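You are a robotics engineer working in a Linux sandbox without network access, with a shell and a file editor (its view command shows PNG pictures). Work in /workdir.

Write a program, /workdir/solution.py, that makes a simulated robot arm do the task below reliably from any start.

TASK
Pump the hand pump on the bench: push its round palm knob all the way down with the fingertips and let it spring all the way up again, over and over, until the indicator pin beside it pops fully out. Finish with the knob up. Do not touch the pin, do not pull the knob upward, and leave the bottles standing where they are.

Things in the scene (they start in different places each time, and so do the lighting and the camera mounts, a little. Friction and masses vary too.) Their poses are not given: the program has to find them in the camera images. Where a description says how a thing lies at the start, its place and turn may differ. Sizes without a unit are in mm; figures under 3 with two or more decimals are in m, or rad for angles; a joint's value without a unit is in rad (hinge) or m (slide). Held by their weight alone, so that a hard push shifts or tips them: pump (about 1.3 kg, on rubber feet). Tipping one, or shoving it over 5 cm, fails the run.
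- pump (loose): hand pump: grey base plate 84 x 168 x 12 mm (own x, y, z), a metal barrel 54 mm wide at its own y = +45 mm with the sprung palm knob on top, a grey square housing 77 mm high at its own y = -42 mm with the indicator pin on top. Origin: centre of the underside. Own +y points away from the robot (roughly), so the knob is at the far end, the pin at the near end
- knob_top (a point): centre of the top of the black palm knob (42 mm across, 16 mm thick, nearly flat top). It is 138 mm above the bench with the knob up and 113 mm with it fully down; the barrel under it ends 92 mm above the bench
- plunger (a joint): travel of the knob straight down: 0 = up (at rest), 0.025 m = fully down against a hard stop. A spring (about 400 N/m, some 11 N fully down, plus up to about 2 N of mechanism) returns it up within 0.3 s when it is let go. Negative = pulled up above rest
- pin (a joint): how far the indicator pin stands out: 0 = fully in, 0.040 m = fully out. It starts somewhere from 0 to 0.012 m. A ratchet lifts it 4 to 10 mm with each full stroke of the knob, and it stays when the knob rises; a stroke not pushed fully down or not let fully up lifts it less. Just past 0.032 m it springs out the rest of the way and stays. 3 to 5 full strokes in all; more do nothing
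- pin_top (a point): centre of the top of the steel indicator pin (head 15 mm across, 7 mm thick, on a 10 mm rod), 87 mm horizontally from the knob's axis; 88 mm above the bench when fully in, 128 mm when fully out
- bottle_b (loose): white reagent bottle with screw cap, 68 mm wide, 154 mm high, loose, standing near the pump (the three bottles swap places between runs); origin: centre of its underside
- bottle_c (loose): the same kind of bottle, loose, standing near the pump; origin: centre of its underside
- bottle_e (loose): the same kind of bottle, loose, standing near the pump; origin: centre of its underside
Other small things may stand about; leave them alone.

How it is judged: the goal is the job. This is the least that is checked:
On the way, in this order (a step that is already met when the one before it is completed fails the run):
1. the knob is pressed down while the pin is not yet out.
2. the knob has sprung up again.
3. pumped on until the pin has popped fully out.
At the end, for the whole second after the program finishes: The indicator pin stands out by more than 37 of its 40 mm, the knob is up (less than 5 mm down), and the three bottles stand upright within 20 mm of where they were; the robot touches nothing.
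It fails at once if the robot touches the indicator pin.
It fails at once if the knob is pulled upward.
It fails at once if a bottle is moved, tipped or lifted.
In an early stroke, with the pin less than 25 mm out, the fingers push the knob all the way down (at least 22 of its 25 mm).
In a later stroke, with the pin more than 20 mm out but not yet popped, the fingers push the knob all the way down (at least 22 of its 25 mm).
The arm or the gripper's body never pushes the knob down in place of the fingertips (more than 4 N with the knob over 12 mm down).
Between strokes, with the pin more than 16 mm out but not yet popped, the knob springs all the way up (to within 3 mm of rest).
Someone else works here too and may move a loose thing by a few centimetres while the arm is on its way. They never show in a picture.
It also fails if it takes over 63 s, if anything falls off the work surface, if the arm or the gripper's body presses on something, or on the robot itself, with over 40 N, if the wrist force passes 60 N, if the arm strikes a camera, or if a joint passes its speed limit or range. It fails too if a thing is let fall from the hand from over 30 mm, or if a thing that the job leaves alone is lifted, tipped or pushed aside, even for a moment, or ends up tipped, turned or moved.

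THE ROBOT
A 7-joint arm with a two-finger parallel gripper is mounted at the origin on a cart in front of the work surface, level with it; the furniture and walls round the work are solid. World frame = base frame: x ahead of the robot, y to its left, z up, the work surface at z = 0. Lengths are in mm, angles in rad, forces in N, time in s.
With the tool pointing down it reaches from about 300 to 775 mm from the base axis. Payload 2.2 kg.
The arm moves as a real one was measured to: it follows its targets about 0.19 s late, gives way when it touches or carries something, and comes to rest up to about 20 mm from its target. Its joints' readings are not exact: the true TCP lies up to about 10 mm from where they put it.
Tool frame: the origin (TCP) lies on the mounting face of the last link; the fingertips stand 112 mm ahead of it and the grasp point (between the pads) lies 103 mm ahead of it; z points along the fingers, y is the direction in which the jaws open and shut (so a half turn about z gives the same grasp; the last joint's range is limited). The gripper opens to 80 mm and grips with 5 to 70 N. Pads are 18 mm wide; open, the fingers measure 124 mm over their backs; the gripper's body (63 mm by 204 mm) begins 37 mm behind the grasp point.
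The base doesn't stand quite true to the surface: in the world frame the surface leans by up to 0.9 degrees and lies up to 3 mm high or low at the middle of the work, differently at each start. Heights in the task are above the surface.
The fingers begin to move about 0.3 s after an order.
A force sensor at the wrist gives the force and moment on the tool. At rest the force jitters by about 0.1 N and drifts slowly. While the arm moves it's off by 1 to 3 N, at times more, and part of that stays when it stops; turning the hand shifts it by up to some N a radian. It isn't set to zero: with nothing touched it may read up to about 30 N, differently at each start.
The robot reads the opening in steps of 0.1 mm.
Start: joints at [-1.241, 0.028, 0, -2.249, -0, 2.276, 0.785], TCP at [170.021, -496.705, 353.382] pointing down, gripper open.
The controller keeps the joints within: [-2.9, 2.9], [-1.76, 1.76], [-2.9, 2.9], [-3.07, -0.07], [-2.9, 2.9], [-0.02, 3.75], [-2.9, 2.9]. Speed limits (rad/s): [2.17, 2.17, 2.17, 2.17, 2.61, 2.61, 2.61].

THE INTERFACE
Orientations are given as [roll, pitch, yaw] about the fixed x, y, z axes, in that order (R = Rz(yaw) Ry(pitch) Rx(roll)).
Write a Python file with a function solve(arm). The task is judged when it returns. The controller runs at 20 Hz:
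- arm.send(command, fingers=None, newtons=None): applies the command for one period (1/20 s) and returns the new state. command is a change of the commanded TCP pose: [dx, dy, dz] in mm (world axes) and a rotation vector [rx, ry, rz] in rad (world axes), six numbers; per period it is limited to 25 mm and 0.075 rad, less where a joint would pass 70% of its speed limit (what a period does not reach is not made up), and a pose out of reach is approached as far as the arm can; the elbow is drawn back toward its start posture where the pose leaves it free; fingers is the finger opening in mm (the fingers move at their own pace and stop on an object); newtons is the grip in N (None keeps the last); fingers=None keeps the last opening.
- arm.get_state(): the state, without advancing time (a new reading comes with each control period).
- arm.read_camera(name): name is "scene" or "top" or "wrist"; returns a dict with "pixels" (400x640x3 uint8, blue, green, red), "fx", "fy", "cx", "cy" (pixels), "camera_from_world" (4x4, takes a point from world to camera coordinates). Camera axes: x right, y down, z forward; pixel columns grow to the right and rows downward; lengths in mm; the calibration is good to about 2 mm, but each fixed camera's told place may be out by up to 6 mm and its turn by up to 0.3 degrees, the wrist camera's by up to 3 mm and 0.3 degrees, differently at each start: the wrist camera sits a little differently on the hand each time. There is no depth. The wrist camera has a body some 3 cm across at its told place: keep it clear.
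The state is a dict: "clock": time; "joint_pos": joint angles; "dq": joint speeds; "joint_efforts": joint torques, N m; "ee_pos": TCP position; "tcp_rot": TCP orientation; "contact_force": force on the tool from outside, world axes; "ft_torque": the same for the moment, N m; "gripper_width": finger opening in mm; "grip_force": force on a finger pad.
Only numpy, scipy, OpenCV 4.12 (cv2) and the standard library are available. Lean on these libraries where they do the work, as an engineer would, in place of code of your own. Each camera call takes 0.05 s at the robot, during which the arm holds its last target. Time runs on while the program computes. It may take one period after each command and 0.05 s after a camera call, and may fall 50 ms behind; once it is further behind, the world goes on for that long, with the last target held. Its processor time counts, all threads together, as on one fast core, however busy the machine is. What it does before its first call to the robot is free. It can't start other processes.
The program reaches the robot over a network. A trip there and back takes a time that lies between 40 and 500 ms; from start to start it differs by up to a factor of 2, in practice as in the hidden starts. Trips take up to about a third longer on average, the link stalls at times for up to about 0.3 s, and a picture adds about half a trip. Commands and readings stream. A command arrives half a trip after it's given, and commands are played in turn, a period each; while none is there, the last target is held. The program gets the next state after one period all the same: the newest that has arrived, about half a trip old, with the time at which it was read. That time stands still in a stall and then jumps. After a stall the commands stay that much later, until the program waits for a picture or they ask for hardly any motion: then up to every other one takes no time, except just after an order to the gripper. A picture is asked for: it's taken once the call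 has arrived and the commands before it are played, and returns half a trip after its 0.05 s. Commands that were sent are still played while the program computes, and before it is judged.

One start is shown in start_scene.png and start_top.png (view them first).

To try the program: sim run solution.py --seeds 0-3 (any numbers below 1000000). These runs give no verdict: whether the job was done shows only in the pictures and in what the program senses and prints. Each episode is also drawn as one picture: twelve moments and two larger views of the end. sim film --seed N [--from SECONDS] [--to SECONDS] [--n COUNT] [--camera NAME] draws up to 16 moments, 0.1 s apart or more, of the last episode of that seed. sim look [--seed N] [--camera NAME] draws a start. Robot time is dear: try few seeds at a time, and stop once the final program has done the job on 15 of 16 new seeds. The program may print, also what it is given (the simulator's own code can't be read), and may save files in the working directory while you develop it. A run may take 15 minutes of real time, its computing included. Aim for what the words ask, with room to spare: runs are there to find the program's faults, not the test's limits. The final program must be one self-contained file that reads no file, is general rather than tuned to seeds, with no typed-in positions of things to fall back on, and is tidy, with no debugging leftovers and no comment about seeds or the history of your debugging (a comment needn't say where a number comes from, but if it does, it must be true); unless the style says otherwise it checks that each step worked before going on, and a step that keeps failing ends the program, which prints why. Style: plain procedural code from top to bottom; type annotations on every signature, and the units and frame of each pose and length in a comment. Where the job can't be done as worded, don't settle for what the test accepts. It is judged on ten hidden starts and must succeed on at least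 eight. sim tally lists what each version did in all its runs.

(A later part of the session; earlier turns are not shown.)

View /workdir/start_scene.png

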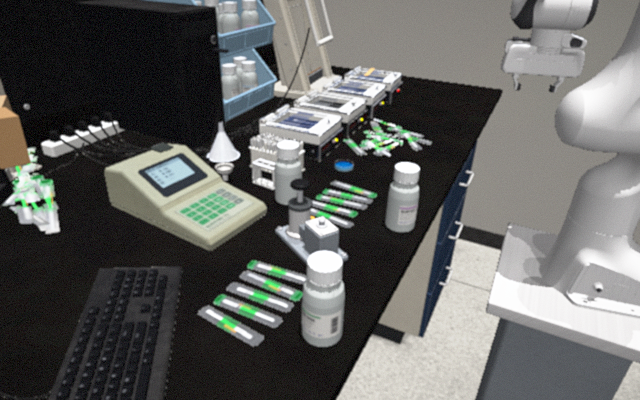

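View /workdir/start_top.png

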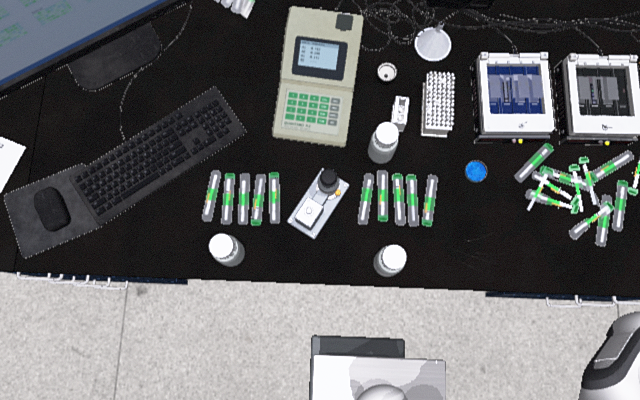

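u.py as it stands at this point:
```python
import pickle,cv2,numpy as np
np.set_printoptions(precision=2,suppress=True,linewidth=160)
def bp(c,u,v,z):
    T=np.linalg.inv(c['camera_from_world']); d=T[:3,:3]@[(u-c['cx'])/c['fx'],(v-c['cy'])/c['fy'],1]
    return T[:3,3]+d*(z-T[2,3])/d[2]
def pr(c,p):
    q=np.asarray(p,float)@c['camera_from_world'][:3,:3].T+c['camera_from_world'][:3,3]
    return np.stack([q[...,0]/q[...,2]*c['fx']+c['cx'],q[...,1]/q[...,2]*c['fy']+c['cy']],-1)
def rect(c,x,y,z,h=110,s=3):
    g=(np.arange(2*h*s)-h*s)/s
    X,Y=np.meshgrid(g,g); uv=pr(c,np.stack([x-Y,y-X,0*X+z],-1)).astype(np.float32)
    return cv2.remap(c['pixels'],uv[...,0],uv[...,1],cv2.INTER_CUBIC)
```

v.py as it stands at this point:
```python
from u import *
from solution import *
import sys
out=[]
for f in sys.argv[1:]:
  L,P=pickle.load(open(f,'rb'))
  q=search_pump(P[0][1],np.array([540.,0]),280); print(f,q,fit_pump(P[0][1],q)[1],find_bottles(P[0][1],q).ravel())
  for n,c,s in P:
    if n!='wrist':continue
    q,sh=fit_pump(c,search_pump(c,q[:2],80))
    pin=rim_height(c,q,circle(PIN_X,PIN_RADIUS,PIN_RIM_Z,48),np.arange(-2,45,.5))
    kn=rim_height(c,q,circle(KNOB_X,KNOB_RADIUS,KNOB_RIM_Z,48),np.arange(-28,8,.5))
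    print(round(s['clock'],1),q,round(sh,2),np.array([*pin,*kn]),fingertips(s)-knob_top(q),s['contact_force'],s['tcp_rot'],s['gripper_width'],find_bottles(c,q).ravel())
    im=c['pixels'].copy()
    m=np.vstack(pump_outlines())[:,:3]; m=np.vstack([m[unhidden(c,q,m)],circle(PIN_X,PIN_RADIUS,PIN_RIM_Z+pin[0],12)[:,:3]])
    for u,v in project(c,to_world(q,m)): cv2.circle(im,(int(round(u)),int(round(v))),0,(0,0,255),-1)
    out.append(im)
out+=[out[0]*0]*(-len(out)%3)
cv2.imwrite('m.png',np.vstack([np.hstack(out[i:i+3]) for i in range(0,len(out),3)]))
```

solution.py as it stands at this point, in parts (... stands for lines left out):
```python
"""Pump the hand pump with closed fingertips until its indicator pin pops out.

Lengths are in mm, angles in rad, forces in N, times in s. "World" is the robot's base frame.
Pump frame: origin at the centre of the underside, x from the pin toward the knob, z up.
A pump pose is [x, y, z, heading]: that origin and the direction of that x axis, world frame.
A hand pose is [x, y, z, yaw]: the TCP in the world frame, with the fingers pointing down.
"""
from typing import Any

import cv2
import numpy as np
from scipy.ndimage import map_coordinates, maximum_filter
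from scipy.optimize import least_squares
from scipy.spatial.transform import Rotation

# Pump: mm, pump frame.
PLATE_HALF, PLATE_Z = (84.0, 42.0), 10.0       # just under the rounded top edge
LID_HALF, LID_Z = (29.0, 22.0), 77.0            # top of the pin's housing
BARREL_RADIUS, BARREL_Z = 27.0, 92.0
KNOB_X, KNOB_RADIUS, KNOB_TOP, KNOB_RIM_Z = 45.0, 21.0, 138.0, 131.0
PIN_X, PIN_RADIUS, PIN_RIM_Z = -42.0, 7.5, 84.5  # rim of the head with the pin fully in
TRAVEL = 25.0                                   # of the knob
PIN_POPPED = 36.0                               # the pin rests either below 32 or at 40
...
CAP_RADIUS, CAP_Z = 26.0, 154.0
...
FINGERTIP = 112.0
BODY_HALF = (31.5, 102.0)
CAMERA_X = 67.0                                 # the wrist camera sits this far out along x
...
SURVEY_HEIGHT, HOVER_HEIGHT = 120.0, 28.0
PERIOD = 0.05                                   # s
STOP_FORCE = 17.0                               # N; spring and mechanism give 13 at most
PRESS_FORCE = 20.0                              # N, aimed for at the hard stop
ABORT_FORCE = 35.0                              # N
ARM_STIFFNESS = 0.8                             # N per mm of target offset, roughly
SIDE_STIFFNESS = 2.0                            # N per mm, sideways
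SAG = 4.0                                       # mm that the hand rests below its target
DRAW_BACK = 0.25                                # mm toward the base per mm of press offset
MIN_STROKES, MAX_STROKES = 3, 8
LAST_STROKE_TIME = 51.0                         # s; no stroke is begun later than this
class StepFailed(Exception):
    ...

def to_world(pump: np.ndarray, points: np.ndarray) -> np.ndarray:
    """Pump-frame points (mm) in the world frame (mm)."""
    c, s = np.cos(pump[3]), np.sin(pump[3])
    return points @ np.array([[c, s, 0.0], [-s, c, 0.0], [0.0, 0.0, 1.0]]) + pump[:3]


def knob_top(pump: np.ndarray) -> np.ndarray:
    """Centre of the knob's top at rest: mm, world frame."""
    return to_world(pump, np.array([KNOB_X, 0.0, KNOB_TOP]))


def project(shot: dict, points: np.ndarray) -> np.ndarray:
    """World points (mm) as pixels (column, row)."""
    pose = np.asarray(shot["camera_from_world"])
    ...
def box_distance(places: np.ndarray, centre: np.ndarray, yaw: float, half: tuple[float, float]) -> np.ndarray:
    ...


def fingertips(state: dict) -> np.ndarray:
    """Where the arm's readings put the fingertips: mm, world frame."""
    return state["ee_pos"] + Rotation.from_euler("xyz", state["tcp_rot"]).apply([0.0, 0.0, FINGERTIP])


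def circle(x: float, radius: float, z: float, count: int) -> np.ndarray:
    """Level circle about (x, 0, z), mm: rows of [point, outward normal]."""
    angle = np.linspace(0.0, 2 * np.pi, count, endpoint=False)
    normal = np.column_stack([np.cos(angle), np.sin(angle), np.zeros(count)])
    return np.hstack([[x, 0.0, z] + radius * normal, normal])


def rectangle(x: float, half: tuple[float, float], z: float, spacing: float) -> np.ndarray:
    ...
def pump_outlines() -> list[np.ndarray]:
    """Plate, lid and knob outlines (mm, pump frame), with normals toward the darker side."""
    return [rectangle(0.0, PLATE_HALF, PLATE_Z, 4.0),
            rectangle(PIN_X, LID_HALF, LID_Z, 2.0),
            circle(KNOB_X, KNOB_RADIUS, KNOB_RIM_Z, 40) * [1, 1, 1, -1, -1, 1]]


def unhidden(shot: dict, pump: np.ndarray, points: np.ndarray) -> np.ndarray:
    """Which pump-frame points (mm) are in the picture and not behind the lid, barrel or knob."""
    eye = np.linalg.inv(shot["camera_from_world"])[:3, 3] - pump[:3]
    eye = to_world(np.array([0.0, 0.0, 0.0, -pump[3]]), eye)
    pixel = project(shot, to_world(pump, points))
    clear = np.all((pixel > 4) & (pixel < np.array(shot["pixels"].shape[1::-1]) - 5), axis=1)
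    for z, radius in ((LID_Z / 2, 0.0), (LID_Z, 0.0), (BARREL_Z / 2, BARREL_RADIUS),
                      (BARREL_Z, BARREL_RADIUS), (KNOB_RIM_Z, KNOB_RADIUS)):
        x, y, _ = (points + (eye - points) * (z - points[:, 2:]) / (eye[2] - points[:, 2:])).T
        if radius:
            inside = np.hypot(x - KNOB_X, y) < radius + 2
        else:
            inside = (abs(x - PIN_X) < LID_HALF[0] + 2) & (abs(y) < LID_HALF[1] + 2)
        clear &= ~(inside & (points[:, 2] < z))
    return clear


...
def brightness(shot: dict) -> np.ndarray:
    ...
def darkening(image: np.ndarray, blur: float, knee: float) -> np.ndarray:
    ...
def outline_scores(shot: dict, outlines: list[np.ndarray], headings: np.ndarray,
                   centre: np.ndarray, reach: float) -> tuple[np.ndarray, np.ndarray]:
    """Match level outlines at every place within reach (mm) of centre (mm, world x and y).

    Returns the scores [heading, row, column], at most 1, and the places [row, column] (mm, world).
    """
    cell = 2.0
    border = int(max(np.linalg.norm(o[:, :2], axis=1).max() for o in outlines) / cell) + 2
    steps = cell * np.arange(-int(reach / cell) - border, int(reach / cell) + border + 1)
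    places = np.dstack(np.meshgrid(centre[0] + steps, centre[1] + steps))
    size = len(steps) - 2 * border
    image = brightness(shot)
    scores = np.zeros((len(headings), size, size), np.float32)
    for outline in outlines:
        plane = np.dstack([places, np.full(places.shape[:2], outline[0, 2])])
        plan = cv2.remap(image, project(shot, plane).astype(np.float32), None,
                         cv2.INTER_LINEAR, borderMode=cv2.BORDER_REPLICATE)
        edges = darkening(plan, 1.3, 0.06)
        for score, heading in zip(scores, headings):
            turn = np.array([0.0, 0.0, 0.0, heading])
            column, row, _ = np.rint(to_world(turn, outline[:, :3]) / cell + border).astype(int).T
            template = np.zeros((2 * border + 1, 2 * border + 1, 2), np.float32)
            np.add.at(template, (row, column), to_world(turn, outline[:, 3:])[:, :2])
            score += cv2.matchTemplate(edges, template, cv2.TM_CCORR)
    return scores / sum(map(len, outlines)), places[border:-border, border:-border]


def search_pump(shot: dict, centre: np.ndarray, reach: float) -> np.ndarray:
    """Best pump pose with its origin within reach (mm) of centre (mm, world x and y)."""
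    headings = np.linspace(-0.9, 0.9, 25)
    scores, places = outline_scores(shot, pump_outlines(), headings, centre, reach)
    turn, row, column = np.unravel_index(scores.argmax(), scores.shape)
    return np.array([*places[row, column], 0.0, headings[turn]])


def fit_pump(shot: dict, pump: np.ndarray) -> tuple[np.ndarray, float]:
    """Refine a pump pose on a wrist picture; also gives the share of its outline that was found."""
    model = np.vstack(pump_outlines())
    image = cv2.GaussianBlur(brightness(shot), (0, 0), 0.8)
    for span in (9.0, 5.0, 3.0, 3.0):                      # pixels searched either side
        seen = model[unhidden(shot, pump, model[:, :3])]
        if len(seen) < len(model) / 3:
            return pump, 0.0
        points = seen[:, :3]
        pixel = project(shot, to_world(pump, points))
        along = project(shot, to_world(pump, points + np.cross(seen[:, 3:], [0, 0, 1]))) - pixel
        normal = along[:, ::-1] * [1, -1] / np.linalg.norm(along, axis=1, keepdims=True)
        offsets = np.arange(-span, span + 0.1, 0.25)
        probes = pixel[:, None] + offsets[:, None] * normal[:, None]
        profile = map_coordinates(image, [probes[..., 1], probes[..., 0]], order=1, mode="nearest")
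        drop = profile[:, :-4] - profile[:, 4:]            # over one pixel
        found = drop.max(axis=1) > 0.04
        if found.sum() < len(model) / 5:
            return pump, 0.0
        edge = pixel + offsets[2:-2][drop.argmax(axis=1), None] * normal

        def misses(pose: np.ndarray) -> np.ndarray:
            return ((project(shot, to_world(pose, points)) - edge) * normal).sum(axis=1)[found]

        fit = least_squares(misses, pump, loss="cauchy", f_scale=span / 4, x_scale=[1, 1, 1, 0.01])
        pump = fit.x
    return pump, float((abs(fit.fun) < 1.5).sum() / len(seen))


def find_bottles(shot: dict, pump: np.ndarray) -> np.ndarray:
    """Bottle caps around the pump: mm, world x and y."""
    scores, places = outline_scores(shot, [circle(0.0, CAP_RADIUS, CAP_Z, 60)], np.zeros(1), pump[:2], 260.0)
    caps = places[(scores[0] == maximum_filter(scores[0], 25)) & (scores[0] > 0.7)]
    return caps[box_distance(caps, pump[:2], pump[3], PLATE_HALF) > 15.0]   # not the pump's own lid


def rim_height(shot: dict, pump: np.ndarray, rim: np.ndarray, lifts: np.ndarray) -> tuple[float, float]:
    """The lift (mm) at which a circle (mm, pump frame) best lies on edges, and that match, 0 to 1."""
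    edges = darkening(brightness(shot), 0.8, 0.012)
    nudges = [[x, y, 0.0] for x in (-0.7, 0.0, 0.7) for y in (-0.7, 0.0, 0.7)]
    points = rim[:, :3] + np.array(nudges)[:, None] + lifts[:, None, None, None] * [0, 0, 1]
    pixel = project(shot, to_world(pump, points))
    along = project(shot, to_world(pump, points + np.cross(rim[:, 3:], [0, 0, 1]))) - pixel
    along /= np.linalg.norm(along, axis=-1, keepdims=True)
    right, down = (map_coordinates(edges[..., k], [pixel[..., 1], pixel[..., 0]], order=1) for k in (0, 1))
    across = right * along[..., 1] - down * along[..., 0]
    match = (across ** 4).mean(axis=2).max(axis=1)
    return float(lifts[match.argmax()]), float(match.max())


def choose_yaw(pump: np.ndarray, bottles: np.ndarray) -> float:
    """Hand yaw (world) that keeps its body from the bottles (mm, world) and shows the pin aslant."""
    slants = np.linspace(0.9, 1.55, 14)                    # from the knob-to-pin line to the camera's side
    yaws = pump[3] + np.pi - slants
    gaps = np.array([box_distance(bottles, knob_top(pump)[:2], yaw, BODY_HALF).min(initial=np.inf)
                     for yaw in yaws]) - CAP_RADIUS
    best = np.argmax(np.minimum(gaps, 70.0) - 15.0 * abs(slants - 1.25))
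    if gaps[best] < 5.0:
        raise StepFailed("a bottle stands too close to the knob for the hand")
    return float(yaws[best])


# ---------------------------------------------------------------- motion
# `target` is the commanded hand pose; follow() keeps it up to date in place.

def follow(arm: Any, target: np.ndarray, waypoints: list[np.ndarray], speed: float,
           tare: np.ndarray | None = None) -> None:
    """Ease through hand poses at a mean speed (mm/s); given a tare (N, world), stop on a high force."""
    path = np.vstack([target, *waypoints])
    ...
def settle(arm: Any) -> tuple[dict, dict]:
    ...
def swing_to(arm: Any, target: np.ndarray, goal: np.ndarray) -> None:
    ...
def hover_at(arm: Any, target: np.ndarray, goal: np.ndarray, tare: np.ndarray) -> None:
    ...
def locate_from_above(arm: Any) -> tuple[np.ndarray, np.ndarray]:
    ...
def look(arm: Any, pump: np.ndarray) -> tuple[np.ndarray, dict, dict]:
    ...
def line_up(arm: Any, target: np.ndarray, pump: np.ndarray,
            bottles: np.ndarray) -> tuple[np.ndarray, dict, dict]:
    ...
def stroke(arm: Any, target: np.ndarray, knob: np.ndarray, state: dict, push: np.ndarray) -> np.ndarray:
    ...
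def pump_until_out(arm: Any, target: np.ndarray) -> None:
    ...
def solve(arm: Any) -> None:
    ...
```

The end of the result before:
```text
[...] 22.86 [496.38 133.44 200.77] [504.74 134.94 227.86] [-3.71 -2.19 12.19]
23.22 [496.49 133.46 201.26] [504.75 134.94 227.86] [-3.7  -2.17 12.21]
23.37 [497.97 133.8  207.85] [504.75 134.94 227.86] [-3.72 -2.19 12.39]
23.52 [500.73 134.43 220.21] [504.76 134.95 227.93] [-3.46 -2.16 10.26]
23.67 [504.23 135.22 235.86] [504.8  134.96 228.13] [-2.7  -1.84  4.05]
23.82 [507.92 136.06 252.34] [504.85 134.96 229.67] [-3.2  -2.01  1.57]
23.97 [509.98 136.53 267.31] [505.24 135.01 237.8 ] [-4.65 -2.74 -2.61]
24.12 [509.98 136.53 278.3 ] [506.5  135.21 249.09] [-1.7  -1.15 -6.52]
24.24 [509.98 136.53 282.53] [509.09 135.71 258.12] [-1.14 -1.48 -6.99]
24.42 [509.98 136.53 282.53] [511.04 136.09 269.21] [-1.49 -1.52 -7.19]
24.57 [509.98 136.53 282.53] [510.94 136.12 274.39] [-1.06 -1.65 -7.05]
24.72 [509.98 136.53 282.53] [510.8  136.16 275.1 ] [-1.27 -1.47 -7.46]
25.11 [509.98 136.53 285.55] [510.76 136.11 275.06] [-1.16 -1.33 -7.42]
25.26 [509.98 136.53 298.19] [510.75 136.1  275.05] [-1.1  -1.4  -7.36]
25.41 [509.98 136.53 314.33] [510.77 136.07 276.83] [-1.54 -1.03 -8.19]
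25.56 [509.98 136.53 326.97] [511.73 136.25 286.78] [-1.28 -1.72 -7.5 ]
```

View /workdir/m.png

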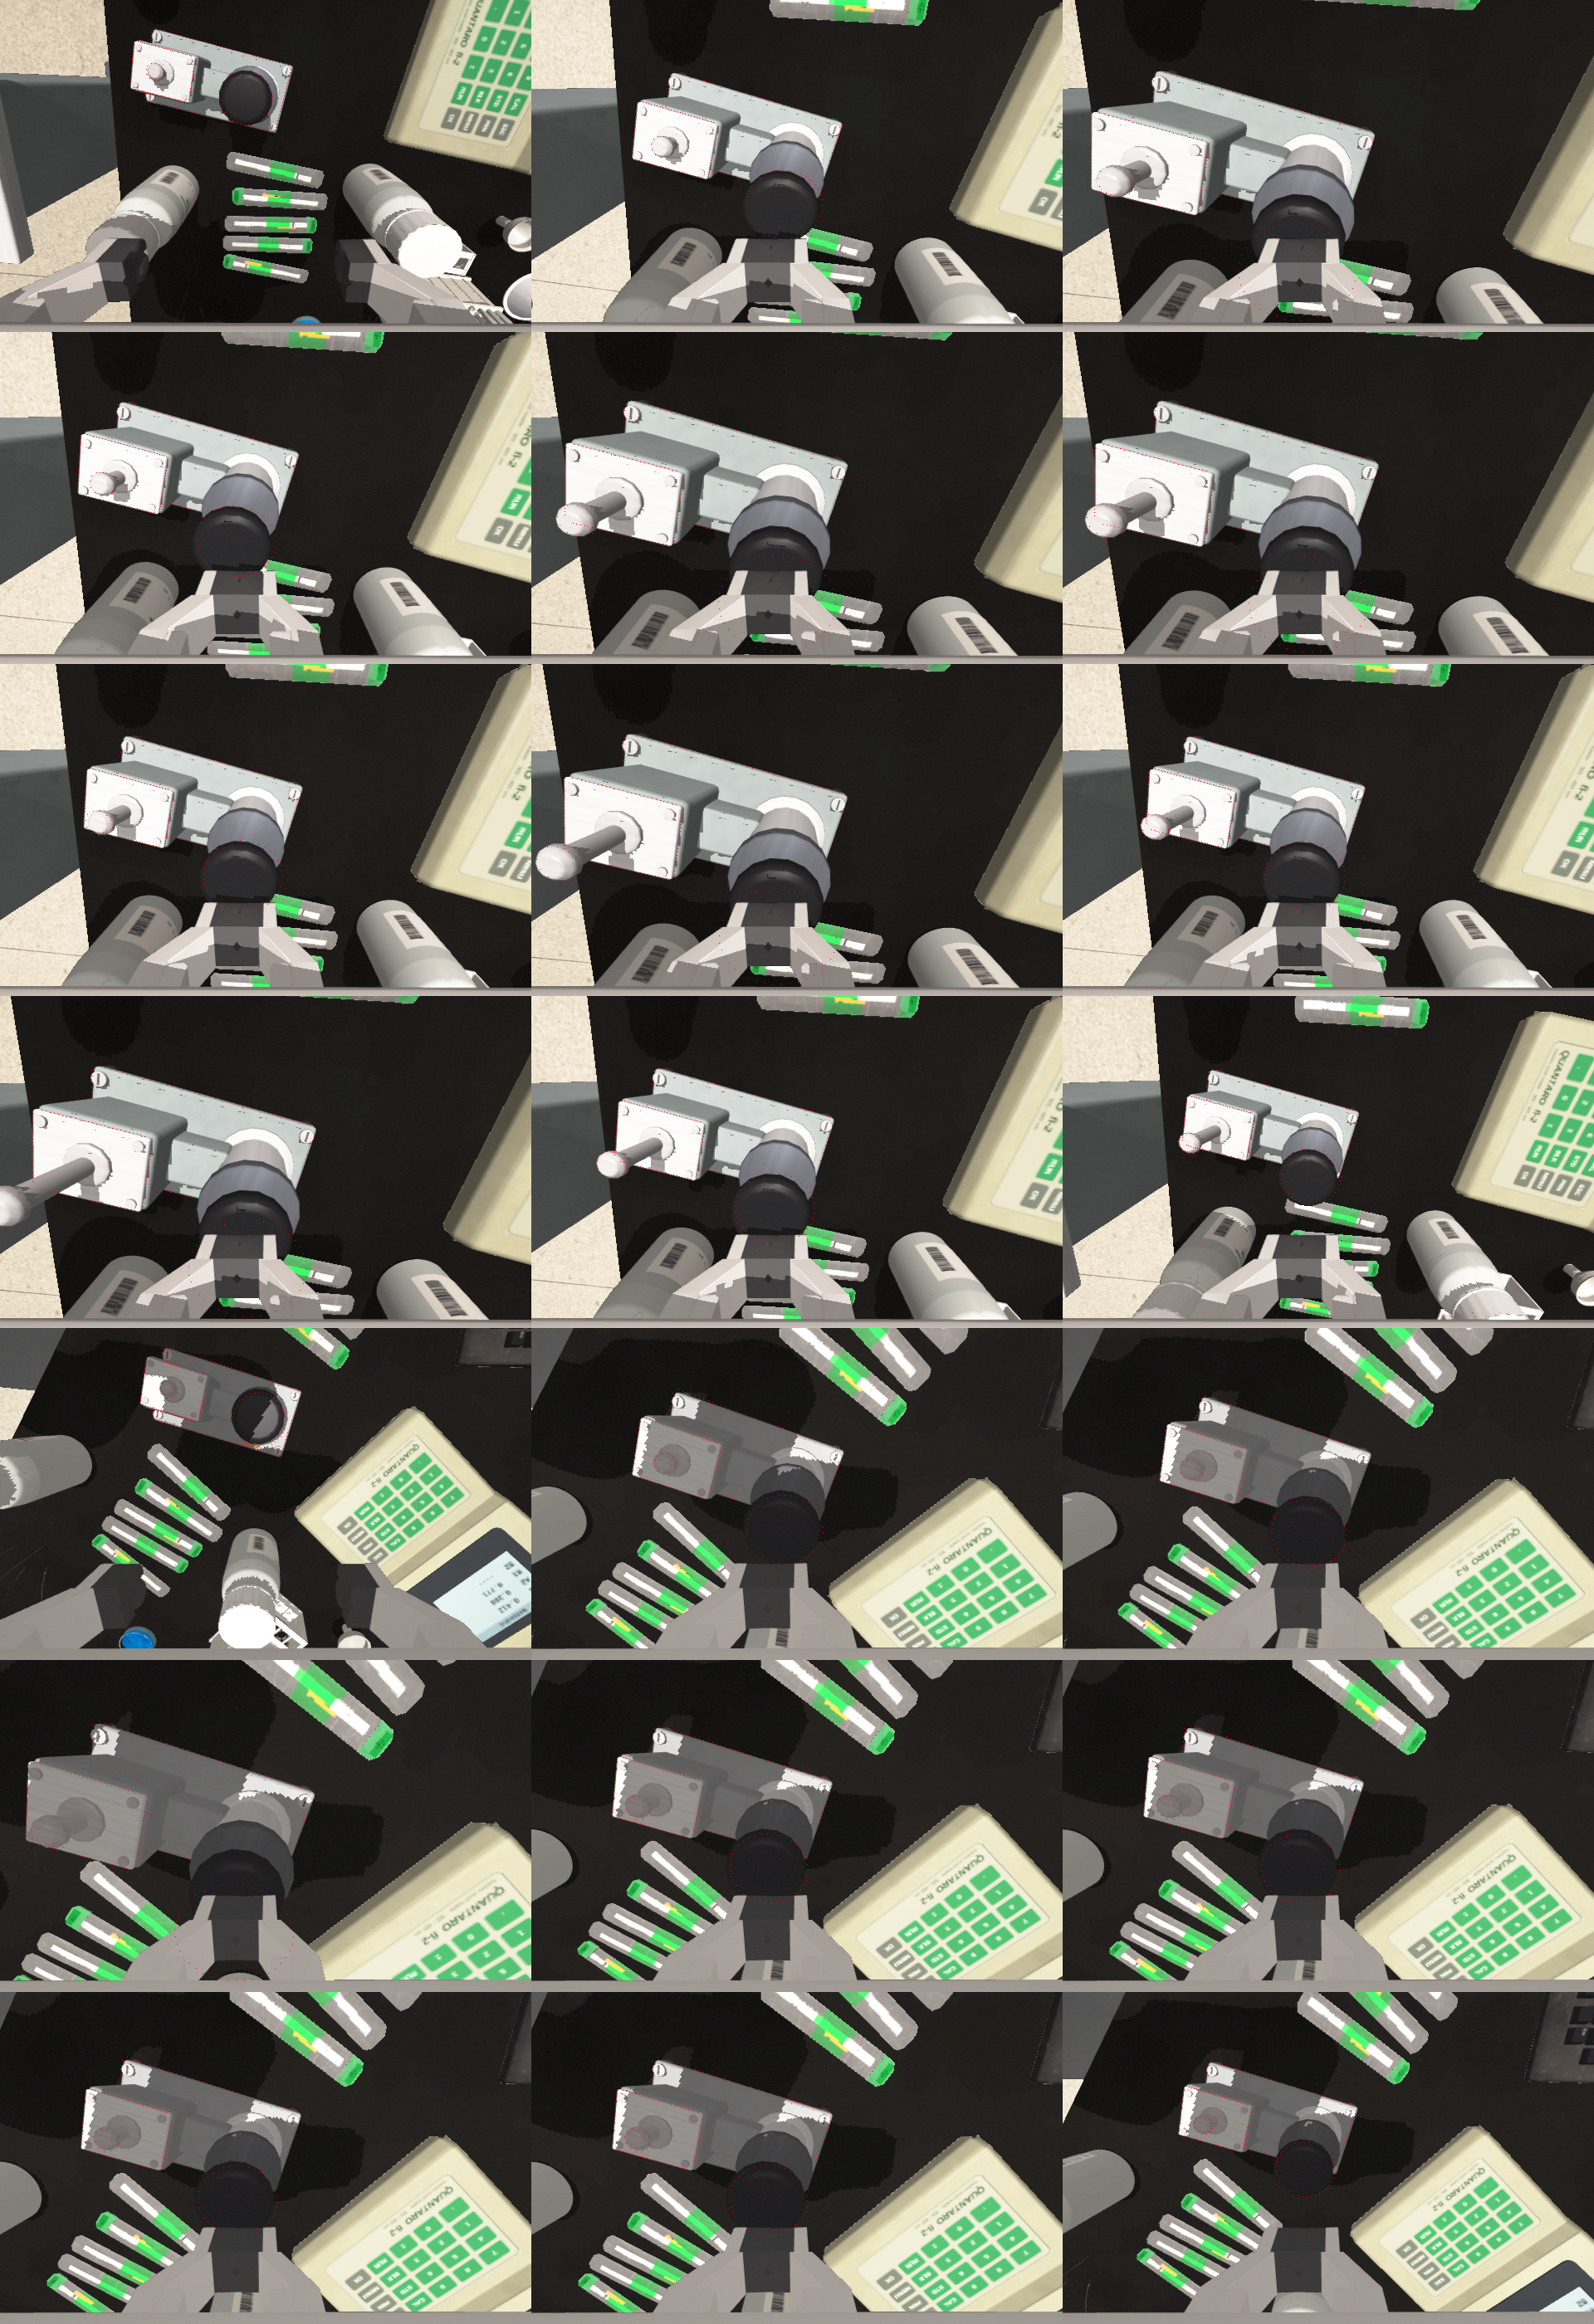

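```bash
cd /workdir; cat > z.py <<'E'
from u import *
from solution import *
import sys
out=[]
for f,i in (('d/r_04831ffa.pkl',7),('d/r_04831ffa.pkl',11),('d/r_04d1d758.pkl',5),('d/r_04d1d758.pkl',9)):
    L,P=pickle.load(open(f,'rb'))
    q=search_pump(P[0][1],np.array([540.,0]),280);c=P[i][1]
    q,sh=fit_pump(c,search_pump(c,q[:2],80))
    im=cv2.resize((255*(c['pixels'][60:310,60:400]/255.)**.6).astype('u1'),None,fx=3,fy=3,interpolation=cv2.INTER_CUBIC)
    m=np.vstack(pump_outlines())[:,:3]; m=m[unhidden(c,q,m)]
    for u,v in (project(c,to_world(q,m))-[60,60]+.5)*3-.5: cv2.circle(im,(int(round(u)),int(round(v))),1,(0,0,255),-1)
    out.append(im)
cv2.imwrite('m.png',np.vstack([np.hstack(out[:2]),np.hstack(out[2:])]))
E
python3 z.py
```

View /workdir/m.png

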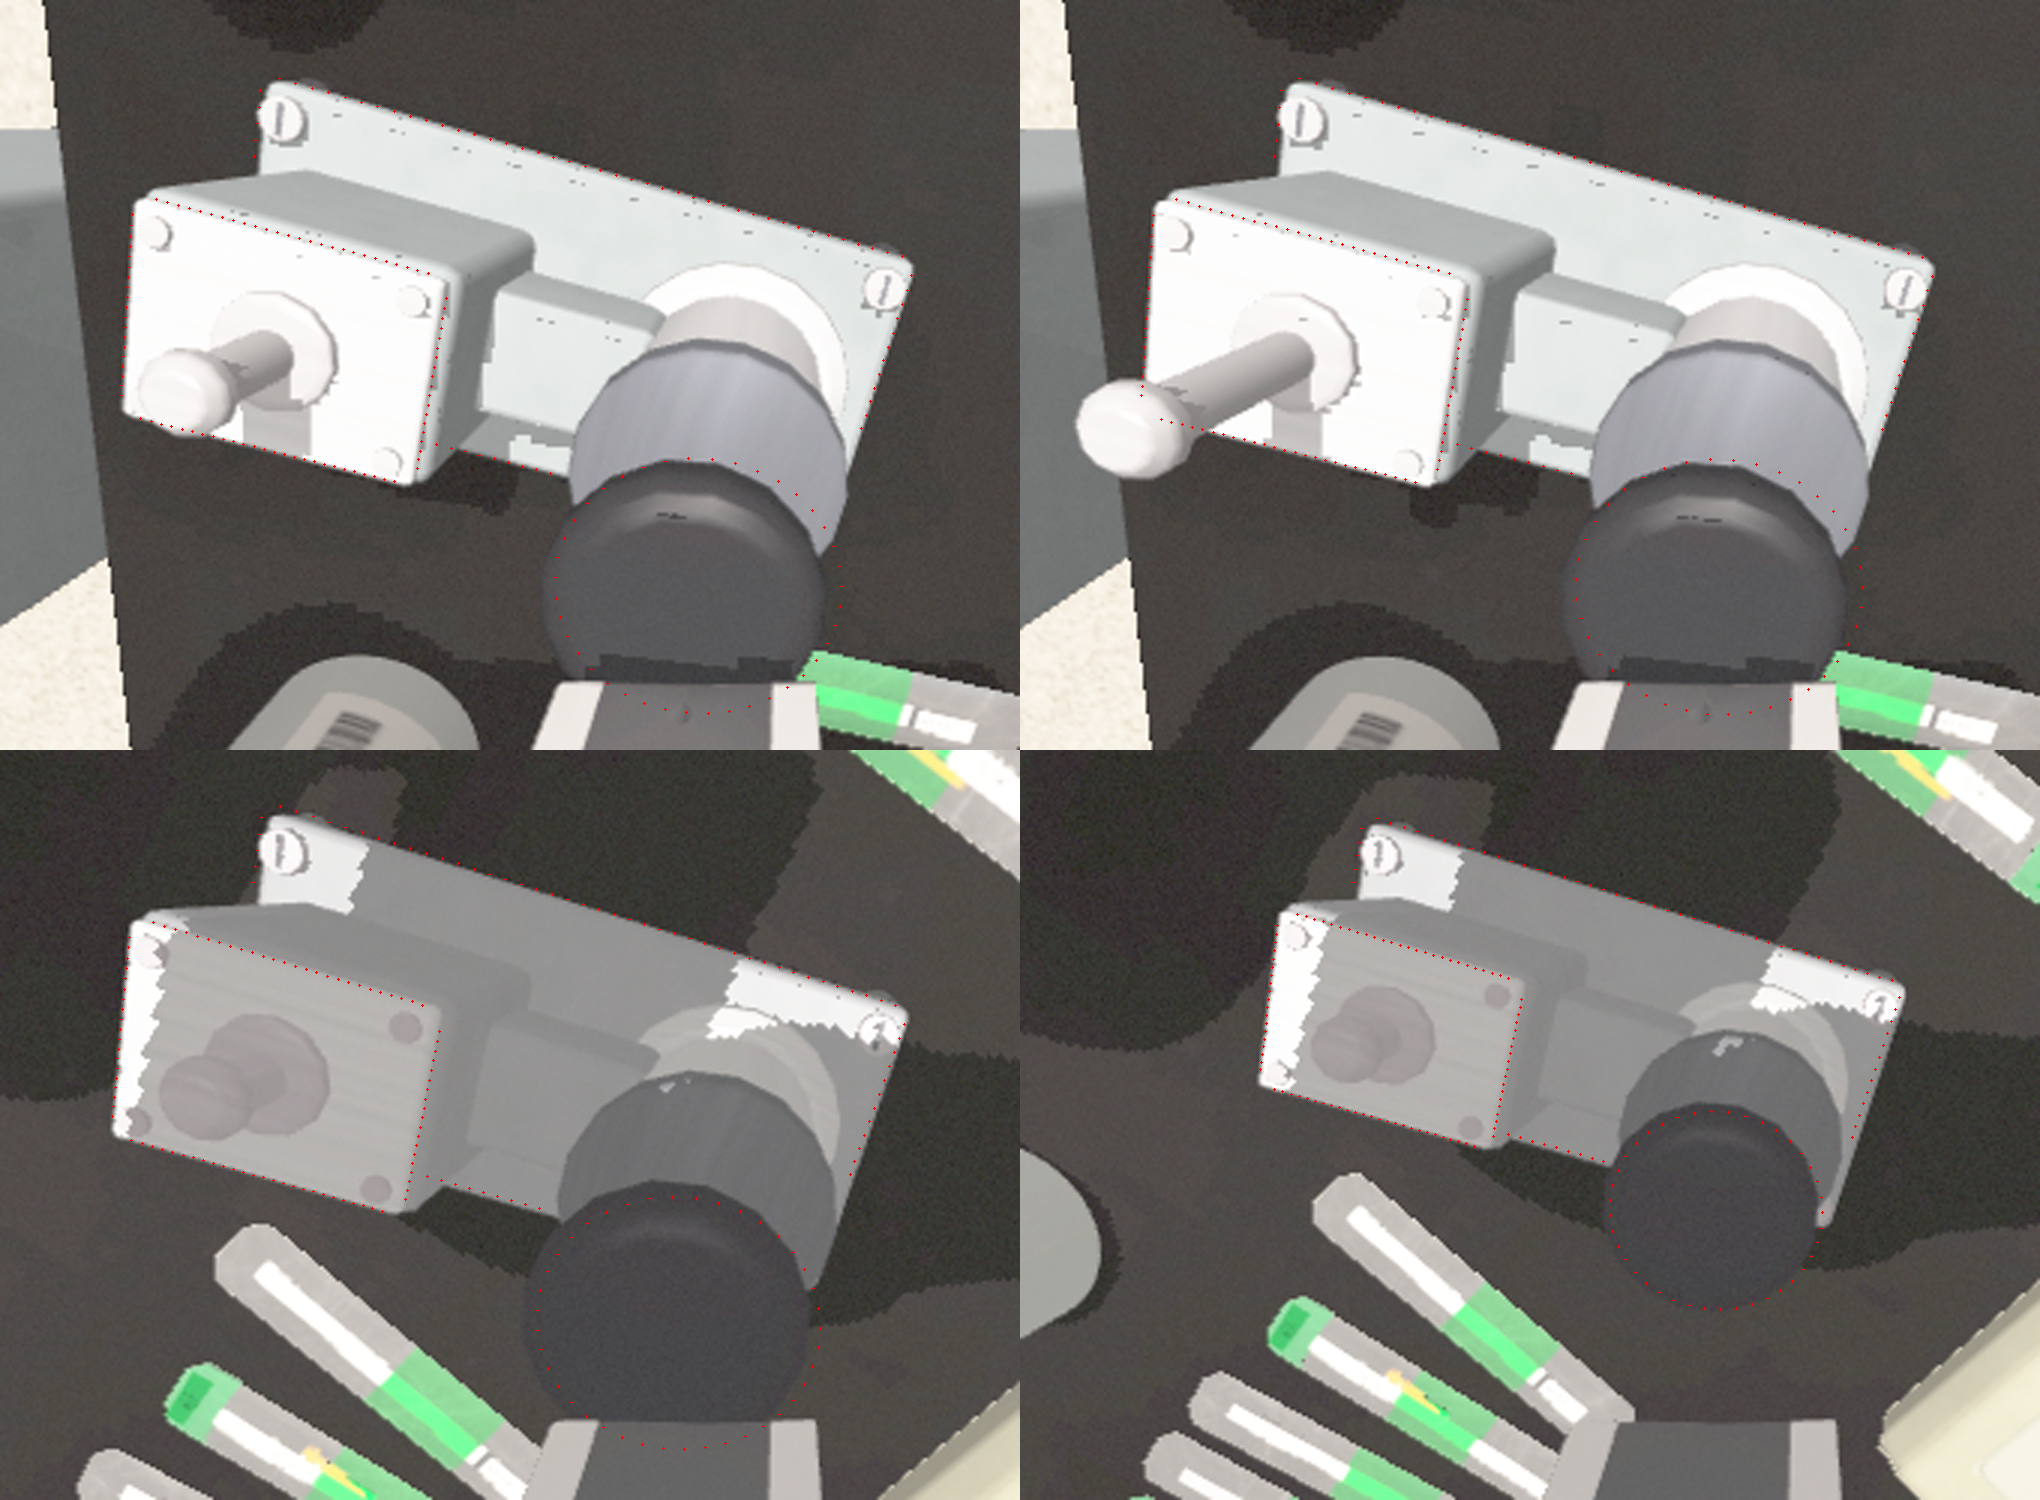

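```bash
cd /workdir; python3 - <<'E'
s=open('solution.py').read()
def rep(a,b):
    global s
    assert a in s,a
    s=s.replace(a,b)
def between(a,b,new):
    global s
    i=s.index(a);j=s.index(b,i); s=s[:i]+new+s[j:]
rep('''A pump pose is [x, y, z, heading]: that origin and the direction of that x axis, world frame.
''','''A pump pose is [x, y, z, roll, pitch, yaw] of that frame in the world frame.
''')
rep('''fingers pointing down.
''','''fingers pointing down.
An outline is the level rim of a part: rows of [point, normal, half the rim's thickness].
''')
between("PLATE_HALF, PLATE_Z","TRAVEL =",'''PLATE_HALF, PLATE_Z = (84.0, 42.0), 8.0         # half sizes, and the middle of its edge
LID_HALF, LID_Z = (29.5, 22.5), 76.0            # lid of the pin's housing
BARREL_RADIUS, BARREL_Z = 27.0, 92.0
KNOB_X, KNOB_RADIUS, KNOB_TOP, KNOB_RIM_Z = 45.0, 21.0, 138.0, 130.0
PIN_X, PIN_RADIUS, PIN_RIM_Z = -42.0, 7.5, 84.5  # rim of the head with the pin fully in
''')
between("    c, s = np.cos(pump[3])","\n\ndef knob_top",'''    return points @ Rotation.from_euler("xyz", pump[3:]).as_matrix().T + pump[:3]


def eye_place(shot: dict, pump: np.ndarray) -> np.ndarray:
    """Where the camera is: mm, pump frame."""
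    eye = np.linalg.inv(shot["camera_from_world"])[:3, 3]
    return Rotation.from_euler("xyz", pump[3:]).apply(eye - pump[:3], inverse=True)
''')
between("def circle(","    pixel = project(shot, to_world(pump, points))\n    clear",'''def circle(x: float, radius: float, z: float, thickness: float) -> np.ndarray:
    """Outline of a disc about (x, 0, z), with outward normals; all mm, in the frame of its object."""
    angle = np.linspace(0.0, 2 * np.pi, 48, endpoint=False)
    normal = np.column_stack([np.cos(angle), np.sin(angle), 0 * angle])
    return np.column_stack([[x, 0.0, z] + radius * normal, normal, np.full_like(angle, thickness / 2)])


def rectangle(x: float, half: tuple[float, float], z: float, thickness: float, spacing: float) -> np.ndarray:
    """Outline of a slab about (x, 0, z), less its corners, with outward normals; all mm, pump frame."""
    rows = []
    for side in (-1.0, 1.0):
        rows += [[x + side * half[0], t, z, side, 0, 0] for t in np.arange(4 - half[1], half[1] - 3, spacing)]
        rows += [[x + t, side * half[1], z, 0, side, 0] for t in np.arange(4 - half[0], half[0] - 3, spacing)]
    return np.column_stack([rows, np.full(len(rows), thickness / 2)])


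def pump_outlines() -> list[np.ndarray]:
    """Plate, lid and knob outlines (mm, pump frame), turned so that the normals point to the darker side."""
    return [rectangle(0.0, PLATE_HALF, PLATE_Z, 6.0, 4.0),
            rectangle(PIN_X, LID_HALF, LID_Z, 0.0, 2.0),
            circle(KNOB_X, KNOB_RADIUS, KNOB_RIM_Z, 7.0) * [1, 1, 1, -1, -1, 1, -1]]


def silhouette(shot: dict, pump: np.ndarray, outline: np.ndarray) -> np.ndarray:
    """An outline's points as seen (mm, pump frame): its lower edge on the near side, its upper on the far."""
    near = np.sign(((eye_place(shot, pump) - outline[:, :3]) * outline[:, 3:6]).sum(axis=1))
    return outline[:, :3] - np.outer(near * outline[:, 6], [0, 0, 1])


def project_edges(shot: dict, pump: np.ndarray, points: np.ndarray,
                  normals: np.ndarray) -> tuple[np.ndarray, np.ndarray]:
    """Edge points (mm, pump frame) and their normals as pixels and unit normals in the picture."""
    pixel = project(shot, to_world(pump, points))
    along = project(shot, to_world(pump, points + np.cross(normals, [0, 0, 1]))) - pixel
    return pixel, along[..., ::-1] * [1, -1] / np.linalg.norm(along, axis=-1, keepdims=True)


def unhidden(shot: dict, pump: np.ndarray, points: np.ndarray) -> np.ndarray:
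    """Which pump-frame points (mm) are in the picture and not behind the housing, barrel or knob."""
    eye = eye_place(shot, pump)
''')
rep("(points[:, 2] < z))","(points[:, 2] < z - 8))")
rep("turn = np.array([0.0, 0.0, 0.0, heading])","turn = np.array([0.0, 0.0, 0.0, 0.0, 0.0, heading])")
rep("to_world(turn, outline[:, 3:])","to_world(turn, outline[:, 3:6])")
rep("0.0, headings[turn]])","0.0, 0.0, 0.0, headings[turn]])")
between("def fit_pump","def choose_yaw",'''def fit_pump(shot: dict, pump: np.ndarray) -> tuple[np.ndarray, float]:
    """Refine a pump pose on a picture; also gives the share of its visible outline that lies on edges."""
    model = np.vstack(pump_outlines())
    image = cv2.GaussianBlur(brightness(shot), (0, 0), 0.8)
    for span in (9.0, 6.0, 4.0, 3.0):                      # pixels searched either side
        seen = model[unhidden(shot, pump, model[:, :3])]
        if len(seen) < len(model) / 3:
            return pump, 0.0
        points = silhouette(shot, pump, seen)
        pixel, normal = project_edges(shot, pump, points, seen[:, 3:6])
        offsets = np.arange(-span, span + 0.1, 0.25)
        probes = pixel[:, None] + offsets[:, None] * normal[:, None]
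        profile = map_coordinates(image, [probes[..., 1], probes[..., 0]], order=1, mode="nearest")
        drop = profile[:, :-4] - profile[:, 4:]            # over one pixel
        found = drop.max(axis=1) > 0.03
        edge = pixel + offsets[2:-2][drop.argmax(axis=1), None] * normal

        def misses(pose: np.ndarray) -> np.ndarray:
            """Pixels from each found edge, then a penalty on roll and pitch."""
            off = ((project(shot, to_world(pose, points)) - edge) * normal).sum(axis=1)
            return np.append(off[found], 40.0 * pose[3:5])

        fit = least_squares(misses, pump, loss="soft_l1", f_scale=0.5, x_scale=[1, 1, 1, 0.01, 0.01, 0.01],
                            ftol=1e-4, max_nfev=20)
        pump = fit.x
    return pump, float((abs(fit.fun[:-2]) < 1.5).sum() / len(seen))


def find_caps(shot: dict, centre: np.ndarray, reach: float) -> np.ndarray:
    """Bottle caps within reach (mm) of centre, best match first; places in mm, world x and y."""
    scores, places = outline_scores(shot, [circle(0.0, CAP_RADIUS, CAP_Z, 0.0)], np.zeros(1), centre, reach)
    peaks = (scores[0] == maximum_filter(scores[0], 25)) & (scores[0] > 0.75)
    return places[peaks][np.argsort(-scores[0][peaks])]


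def edge_strength(shot: dict, pump: np.ndarray, outline: np.ndarray, lifts: np.ndarray) -> np.ndarray:
    """Darkening (-1 to 1) across an outline (mm, pump frame) as [lift (mm), small sideways nudge, point]."""
    edges = darkening(brightness(shot), 0.8, 0.012)
    nudges = np.array([[x, y, 0.0] for x in (-0.7, 0.0, 0.7) for y in (-0.7, 0.0, 0.7)])
    points = silhouette(shot, pump, outline) + nudges[:, None] + lifts[:, None, None, None] * [0, 0, 1]
    pixel, normal = project_edges(shot, pump, points, outline[:, 3:6])
    return sum(map_coordinates(edges[..., k], [pixel[..., 1], pixel[..., 0]], order=1) * normal[..., k]
               for k in (0, 1))


def read_pin(shot: dict, pump: np.ndarray) -> tuple[float, float]:
    """How far the pin stands out (mm), and how well its head's outline matches there (0 to 1)."""
    lifts = np.arange(-2.0, 46.0, 0.5)
    strength = edge_strength(shot, pump, circle(PIN_X, PIN_RADIUS, PIN_RIM_Z, 3.0), lifts)
    match = (strength ** 4).mean(axis=2).max(axis=1)       # lighter or darker than what is behind it
    return float(lifts[match.argmax()]), float(match.max())


def read_knob(shot: dict, pump: np.ndarray) -> float:
    """How far the knob is down (mm), from the near side of its rim, dark against the barrel."""
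    rim = pump_outlines()[2]
    toward_eye = eye_place(shot, pump)[:2] - [KNOB_X, 0.0]
    near = rim[:, 3:5] @ toward_eye < -0.6 * np.linalg.norm(toward_eye)
    lifts = np.arange(-TRAVEL - 2.0, 5.0, 0.5)
    match = (edge_strength(shot, pump, rim[near], lifts) ** 3).mean(axis=2).max(axis=1)
    return float(-lifts[match.argmax()])


''')
rep("yaws = pump[3] +","yaws = pump[5] +")
open('solution.py','w').write(s)
E
cat > v.py <<'E'
from u import *
from solution import *
import sys,time
out=[]
for f in sys.argv[1:]:
  L,P=pickle.load(open(f,'rb'))
  q=search_pump(P[0][1],np.array([540.,0]),280); caps=find_caps(P[0][1],q[:2],260); print(f,q,fit_pump(P[0][1],q)[1],caps.ravel())
  for i,(n,c,s) in enumerate(P):
    if n!='wrist':continue
    q=search_pump(c,q[:2],80);t=time.time();q,sh=fit_pump(c,q);t=time.time()-t
    pin=read_pin(c,q)
    print(round(s['clock'],1),q[:3],np.degrees(q[3:]),round(sh,2),np.array([*pin,read_knob(c,q),t]),knob_top(q),fingertips(s)-knob_top(q),[find_caps(c,b,60).ravel() for b in caps] if i==1 else '')
    im=c['pixels'].copy()
    m=np.vstack(pump_outlines()); m=silhouette(c,q,np.vstack([m[unhidden(c,q,m[:,:3])],circle(PIN_X,PIN_RADIUS,PIN_RIM_Z+pin[0],3)[::3]]))
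    for u,v in project(c,to_world(q,m)): cv2.circle(im,(int(round(u)),int(round(v))),0,(0,0,255),-1)
    out.append(im)
out+=[out[0]*0]*(-len(out)%3)
cv2.imwrite('m.png',np.vstack([np.hstack(out[i:i+3]) for i in range(0,len(out),3)]))
E
python3 v.py d/r_04831ffa.pkl d/r_04d1d758.pkl d/p2.pkl d/p1.pkl
```

```text
d/r_04831ffa.pkl [464.   148.     0.     0.     0.    -0.15] 0.9437751004016064 [392. 320. 674.  30. 406.   2.]
5.1 [467.55 138.86   1.46] [ 0.25 -0.8  -8.24] 0.91 [ 9.    0.72 -2.5   0.07] [510.08 132.1  140.08] [  8.86 -53.96 108.93] [array([], dtype=float64), array([682.,  20., 620.,  70.]), array([454.,  52.])]
7.2 [467.97 141.25   2.89] [ 0.63 -1.26 -8.49] 0.72 [7.5  0.61 0.5  0.07] [509.24 133.56 141.84] [-0.43 -1.25 26.98] 
9.6 [467.11 141.71   3.17] [-1.42 -1.37 -7.67] 0.63 [16.5   0.6  14.5   0.05] [508.88 139.52 142.17] [  2.69  -4.09 -26.32] 
11.4 [467.8  141.55   3.17] [ 0.69 -1.25 -8.43] 0.71 [12.5   0.67  0.5   0.05] [509.07 133.77 142.11] [ 7.18  0.44 20.93] 
13.7 [467.   141.62   3.44] [-2.18 -1.46 -7.11] 0.57 [24.    0.41  9.5   0.06] [508.81 141.7  142.43] [ -1.21  -6.81 -25.96] 
14.7 [466.99 141.81   3.43] [-1.89 -1.43 -7.36] 0.57 [23.5   0.43 12.    0.06] [508.78 140.99 142.43] [ -1.13  -6.04 -26.58] 
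16.5 [467.75 141.71   3.22] [ 0.71 -1.14 -8.47] 0.68 [23.    0.7   0.5   0.06] [509.28 133.8  142.08] [ 3.03  1.65 21.12] 
18.9 [466.95 141.65   3.43] [-2.17 -1.34 -7.1 ] 0.57 [32.    0.38 10.5   0.06] [509.03 141.67 142.35] [ -1.77  -6.54 -26.47] 
20.8 [467.73 141.75   3.4 ] [ 0.71 -1.09 -8.75] 0.64 [28.5   0.81  0.5   0.04] [509.34 133.62 142.23] [ 2.94  2.08 20.92] 
23.2 [466.83 141.87   3.13] [-1.77 -1.43 -7.42] 0.61 [ 1.5   0.31 12.5   0.06] [508.58 140.73 142.15] [ -1.68  -5.7  -26.26] 
25.0 [467.79 141.73   3.3 ] [ 0.67 -1.16 -8.61] 0.63 [38.    0.83 -0.    0.05] [509.28 133.82 142.17] [ 2.85  1.8  20.91] 
26.4 [468.4  140.86   3.36] [ 0.49 -0.81 -8.77] 0.71 [41.    0.76 -2.5   0.04] [510.76 133.13 141.98] [ 1.84  2.4  70.08] 
d/r_04d1d758.pkl [518.   150.     0.     0.     0.     0.37] 0.9233870967741935 [668.  14. 382. 324. 390. -38.]
5.8 [528.8  146.67   1.71] [-1.22 -1.14 22.28] 0.99 [ 4.5   0.76 -1.5   0.04] [566.76 165.41 140.55] [ 33.41 -51.27 112.91] [array([680.,   8.]), array([], dtype=float64), array([], dtype=float64)]
8.0 [528.86 149.84   3.19] [-0.52 -1.16 22.13] 0.88 [ 5.    0.6  -1.    0.04] [567.47 166.89 142.07] [ 1.39 -4.74 28.18] 
9.6 [528.98 149.97   3.4 ] [-0.46 -1.26 22.13] 0.86 [ 5.    0.59 -0.5   0.05] [567.44 166.79 142.35] [ 2.07  0.22 28.17] 
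12.1 [528.06 151.03   3.47] [-0.72 -1.17 22.56] 0.73 [13.    0.55 23.5   0.05] [566.34 168.81 142.35] [  3.23  -1.29 -26.91] 
13.9 [528.79 150.13   3.62] [-0.46 -1.19 22.16] 0.87 [12.    0.63 -2.5   0.06] [567.39 167.05 142.52] [ 5.41  1.73 22.61] 
14.7 [528.87 150.21   3.77] [-0.45 -1.25 22.14] 0.86 [12.    0.63 -2.    0.04] [567.36 167.03 142.71] [ 5.42  1.77 22.37] 
15.4 [528.83 150.16   3.72] [-0.47 -1.23 22.17] 0.85 [12.    0.64 -0.5   0.05] [567.34 167.05 142.64] [ 5.42  1.77 22.43] 
16.2 [528.8  150.2    3.69] [-0.43 -1.22 22.18] 0.86 [12.    0.63 -0.5   0.05] [567.34 167.04 142.61] [ 5.41  1.79 22.45] 
17.5 [529.48 149.24   3.49] [-0.6  -1.4  22.21] 0.88 [14.5   0.56  1.5   0.04] [567.46 166.3  142.54] [ 5.75  2.51 69.35] 
d/p2.pkl [518.   150.     0.     0.     0.    -0.08] 0.9233870967741935 [414. -38. 658.  26. 392. 318.]
6.4 [528.38 131.91   2.51] [-0.63  1.4  -5.23] 0.84 [ 3.5   0.78 -1.5   0.04] [576.67 129.01 139.36] [-5.18  0.7  71.19] [array([], dtype=float64), array([], dtype=float64), array([], dtype=float64)]
15.9 [526.03 133.11   2.81] [-0.57  2.59 -5.08] 0.78 [ 8.    0.78 -2.5   0.06] [577.15 129.94 138.62] [-1.98  0.7  19.31] 
21.8 [525.99 133.11   2.91] [-0.56  2.62 -5.07] 0.78 [19.5   0.7  -3.    0.05] [577.17 129.92 138.7 ] [-2.03  0.69 19.26] 
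27.6 [526.14 133.09   3.15] [-0.6   2.57 -5.06] 0.79 [29.5   0.6  -3.    0.09] [577.2  130.02 138.99] [-2.07  0.61 18.98] 
33.3 [526.4  133.07   3.3 ] [-0.62  2.38 -5.03] 0.79 [45.    0.58 -3.    0.07] [577.02 130.12 139.31] [-1.88  0.45 18.57] 
39.1 [526.22 133.08   3.18] [-0.63  2.5  -5.05] 0.78 [45.5   0.56 -3.    0.08] [577.14 130.09 139.07] [-1.98  0.43 18.8 ] 
41.5 [528.39 131.98   2.55] [-0.62  1.32 -5.26] 0.83 [43.5   0.81 -0.5   0.06] [576.48 129.05 139.47] [-1.    1.31 68.21] 
43.7 [530.3  129.91   3.28] [-0.69 -0.19 -5.17] 0.84 [-2.    0.    1.    0.07] [574.81 127.55 141.42] [65.15  4.26 71.07] 
47.4 [527.69 131.61   4.46] [-0.11  0.19 -5.37] 0.84 [38.    0.69 -3.    0.06] [572.99 127.61 142.3 ] [ 0.27  1.5  54.5 ] 
50.1 [528.42 133.43   5.21] [ 0.07  0.31 -5.49] 0.83 [35.5   0.76 -1.    0.06] [573.95 128.88 142.96] [-76.89   4.34  68.35] 
d/p1.pkl [518.   150.     0.     0.     0.    -0.08] 0.9233870967741935 [414. -38. 658.  26. 392. 318.]
6.4 [531.43 130.98   2.65] [-0.58  0.1  -5.36] 0.86 [11.    0.72 -3.    0.07] [576.61 128.14 140.56] [-16.58  12.86 120.79] [array([], dtype=float64), array([676.,   6.]), array([], dtype=float64)]
9.1 [528.55 132.47   4.06] [-0.36  1.14 -5.45] 0.79 [-2.    0.79 -3.5   0.08] [576.16 128.79 141.13] [-14.46  12.03  62.74] 
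11.3 [526.74 133.2    2.91] [-0.33  2.53 -5.38] 0.78 [-1.5   0.78 -1.    0.06] [577.64 129.19 138.79] [-16.13  11.68  31.43] 
13.7 [527.77 132.66   3.17] [-0.37  1.82 -5.42] 0.81 [-1.    0.76 -2.5   0.04] [576.98 128.88 139.68] [-12.56  12.68  57.56] 
16.4 [528.46 131.9    4.69] [-0.12  0.37 -5.5 ] 0.87 [ 2.5   0.77 -3.    0.04] [574.17 127.79 142.4 ] [-9.49 12.63 54.87]
```

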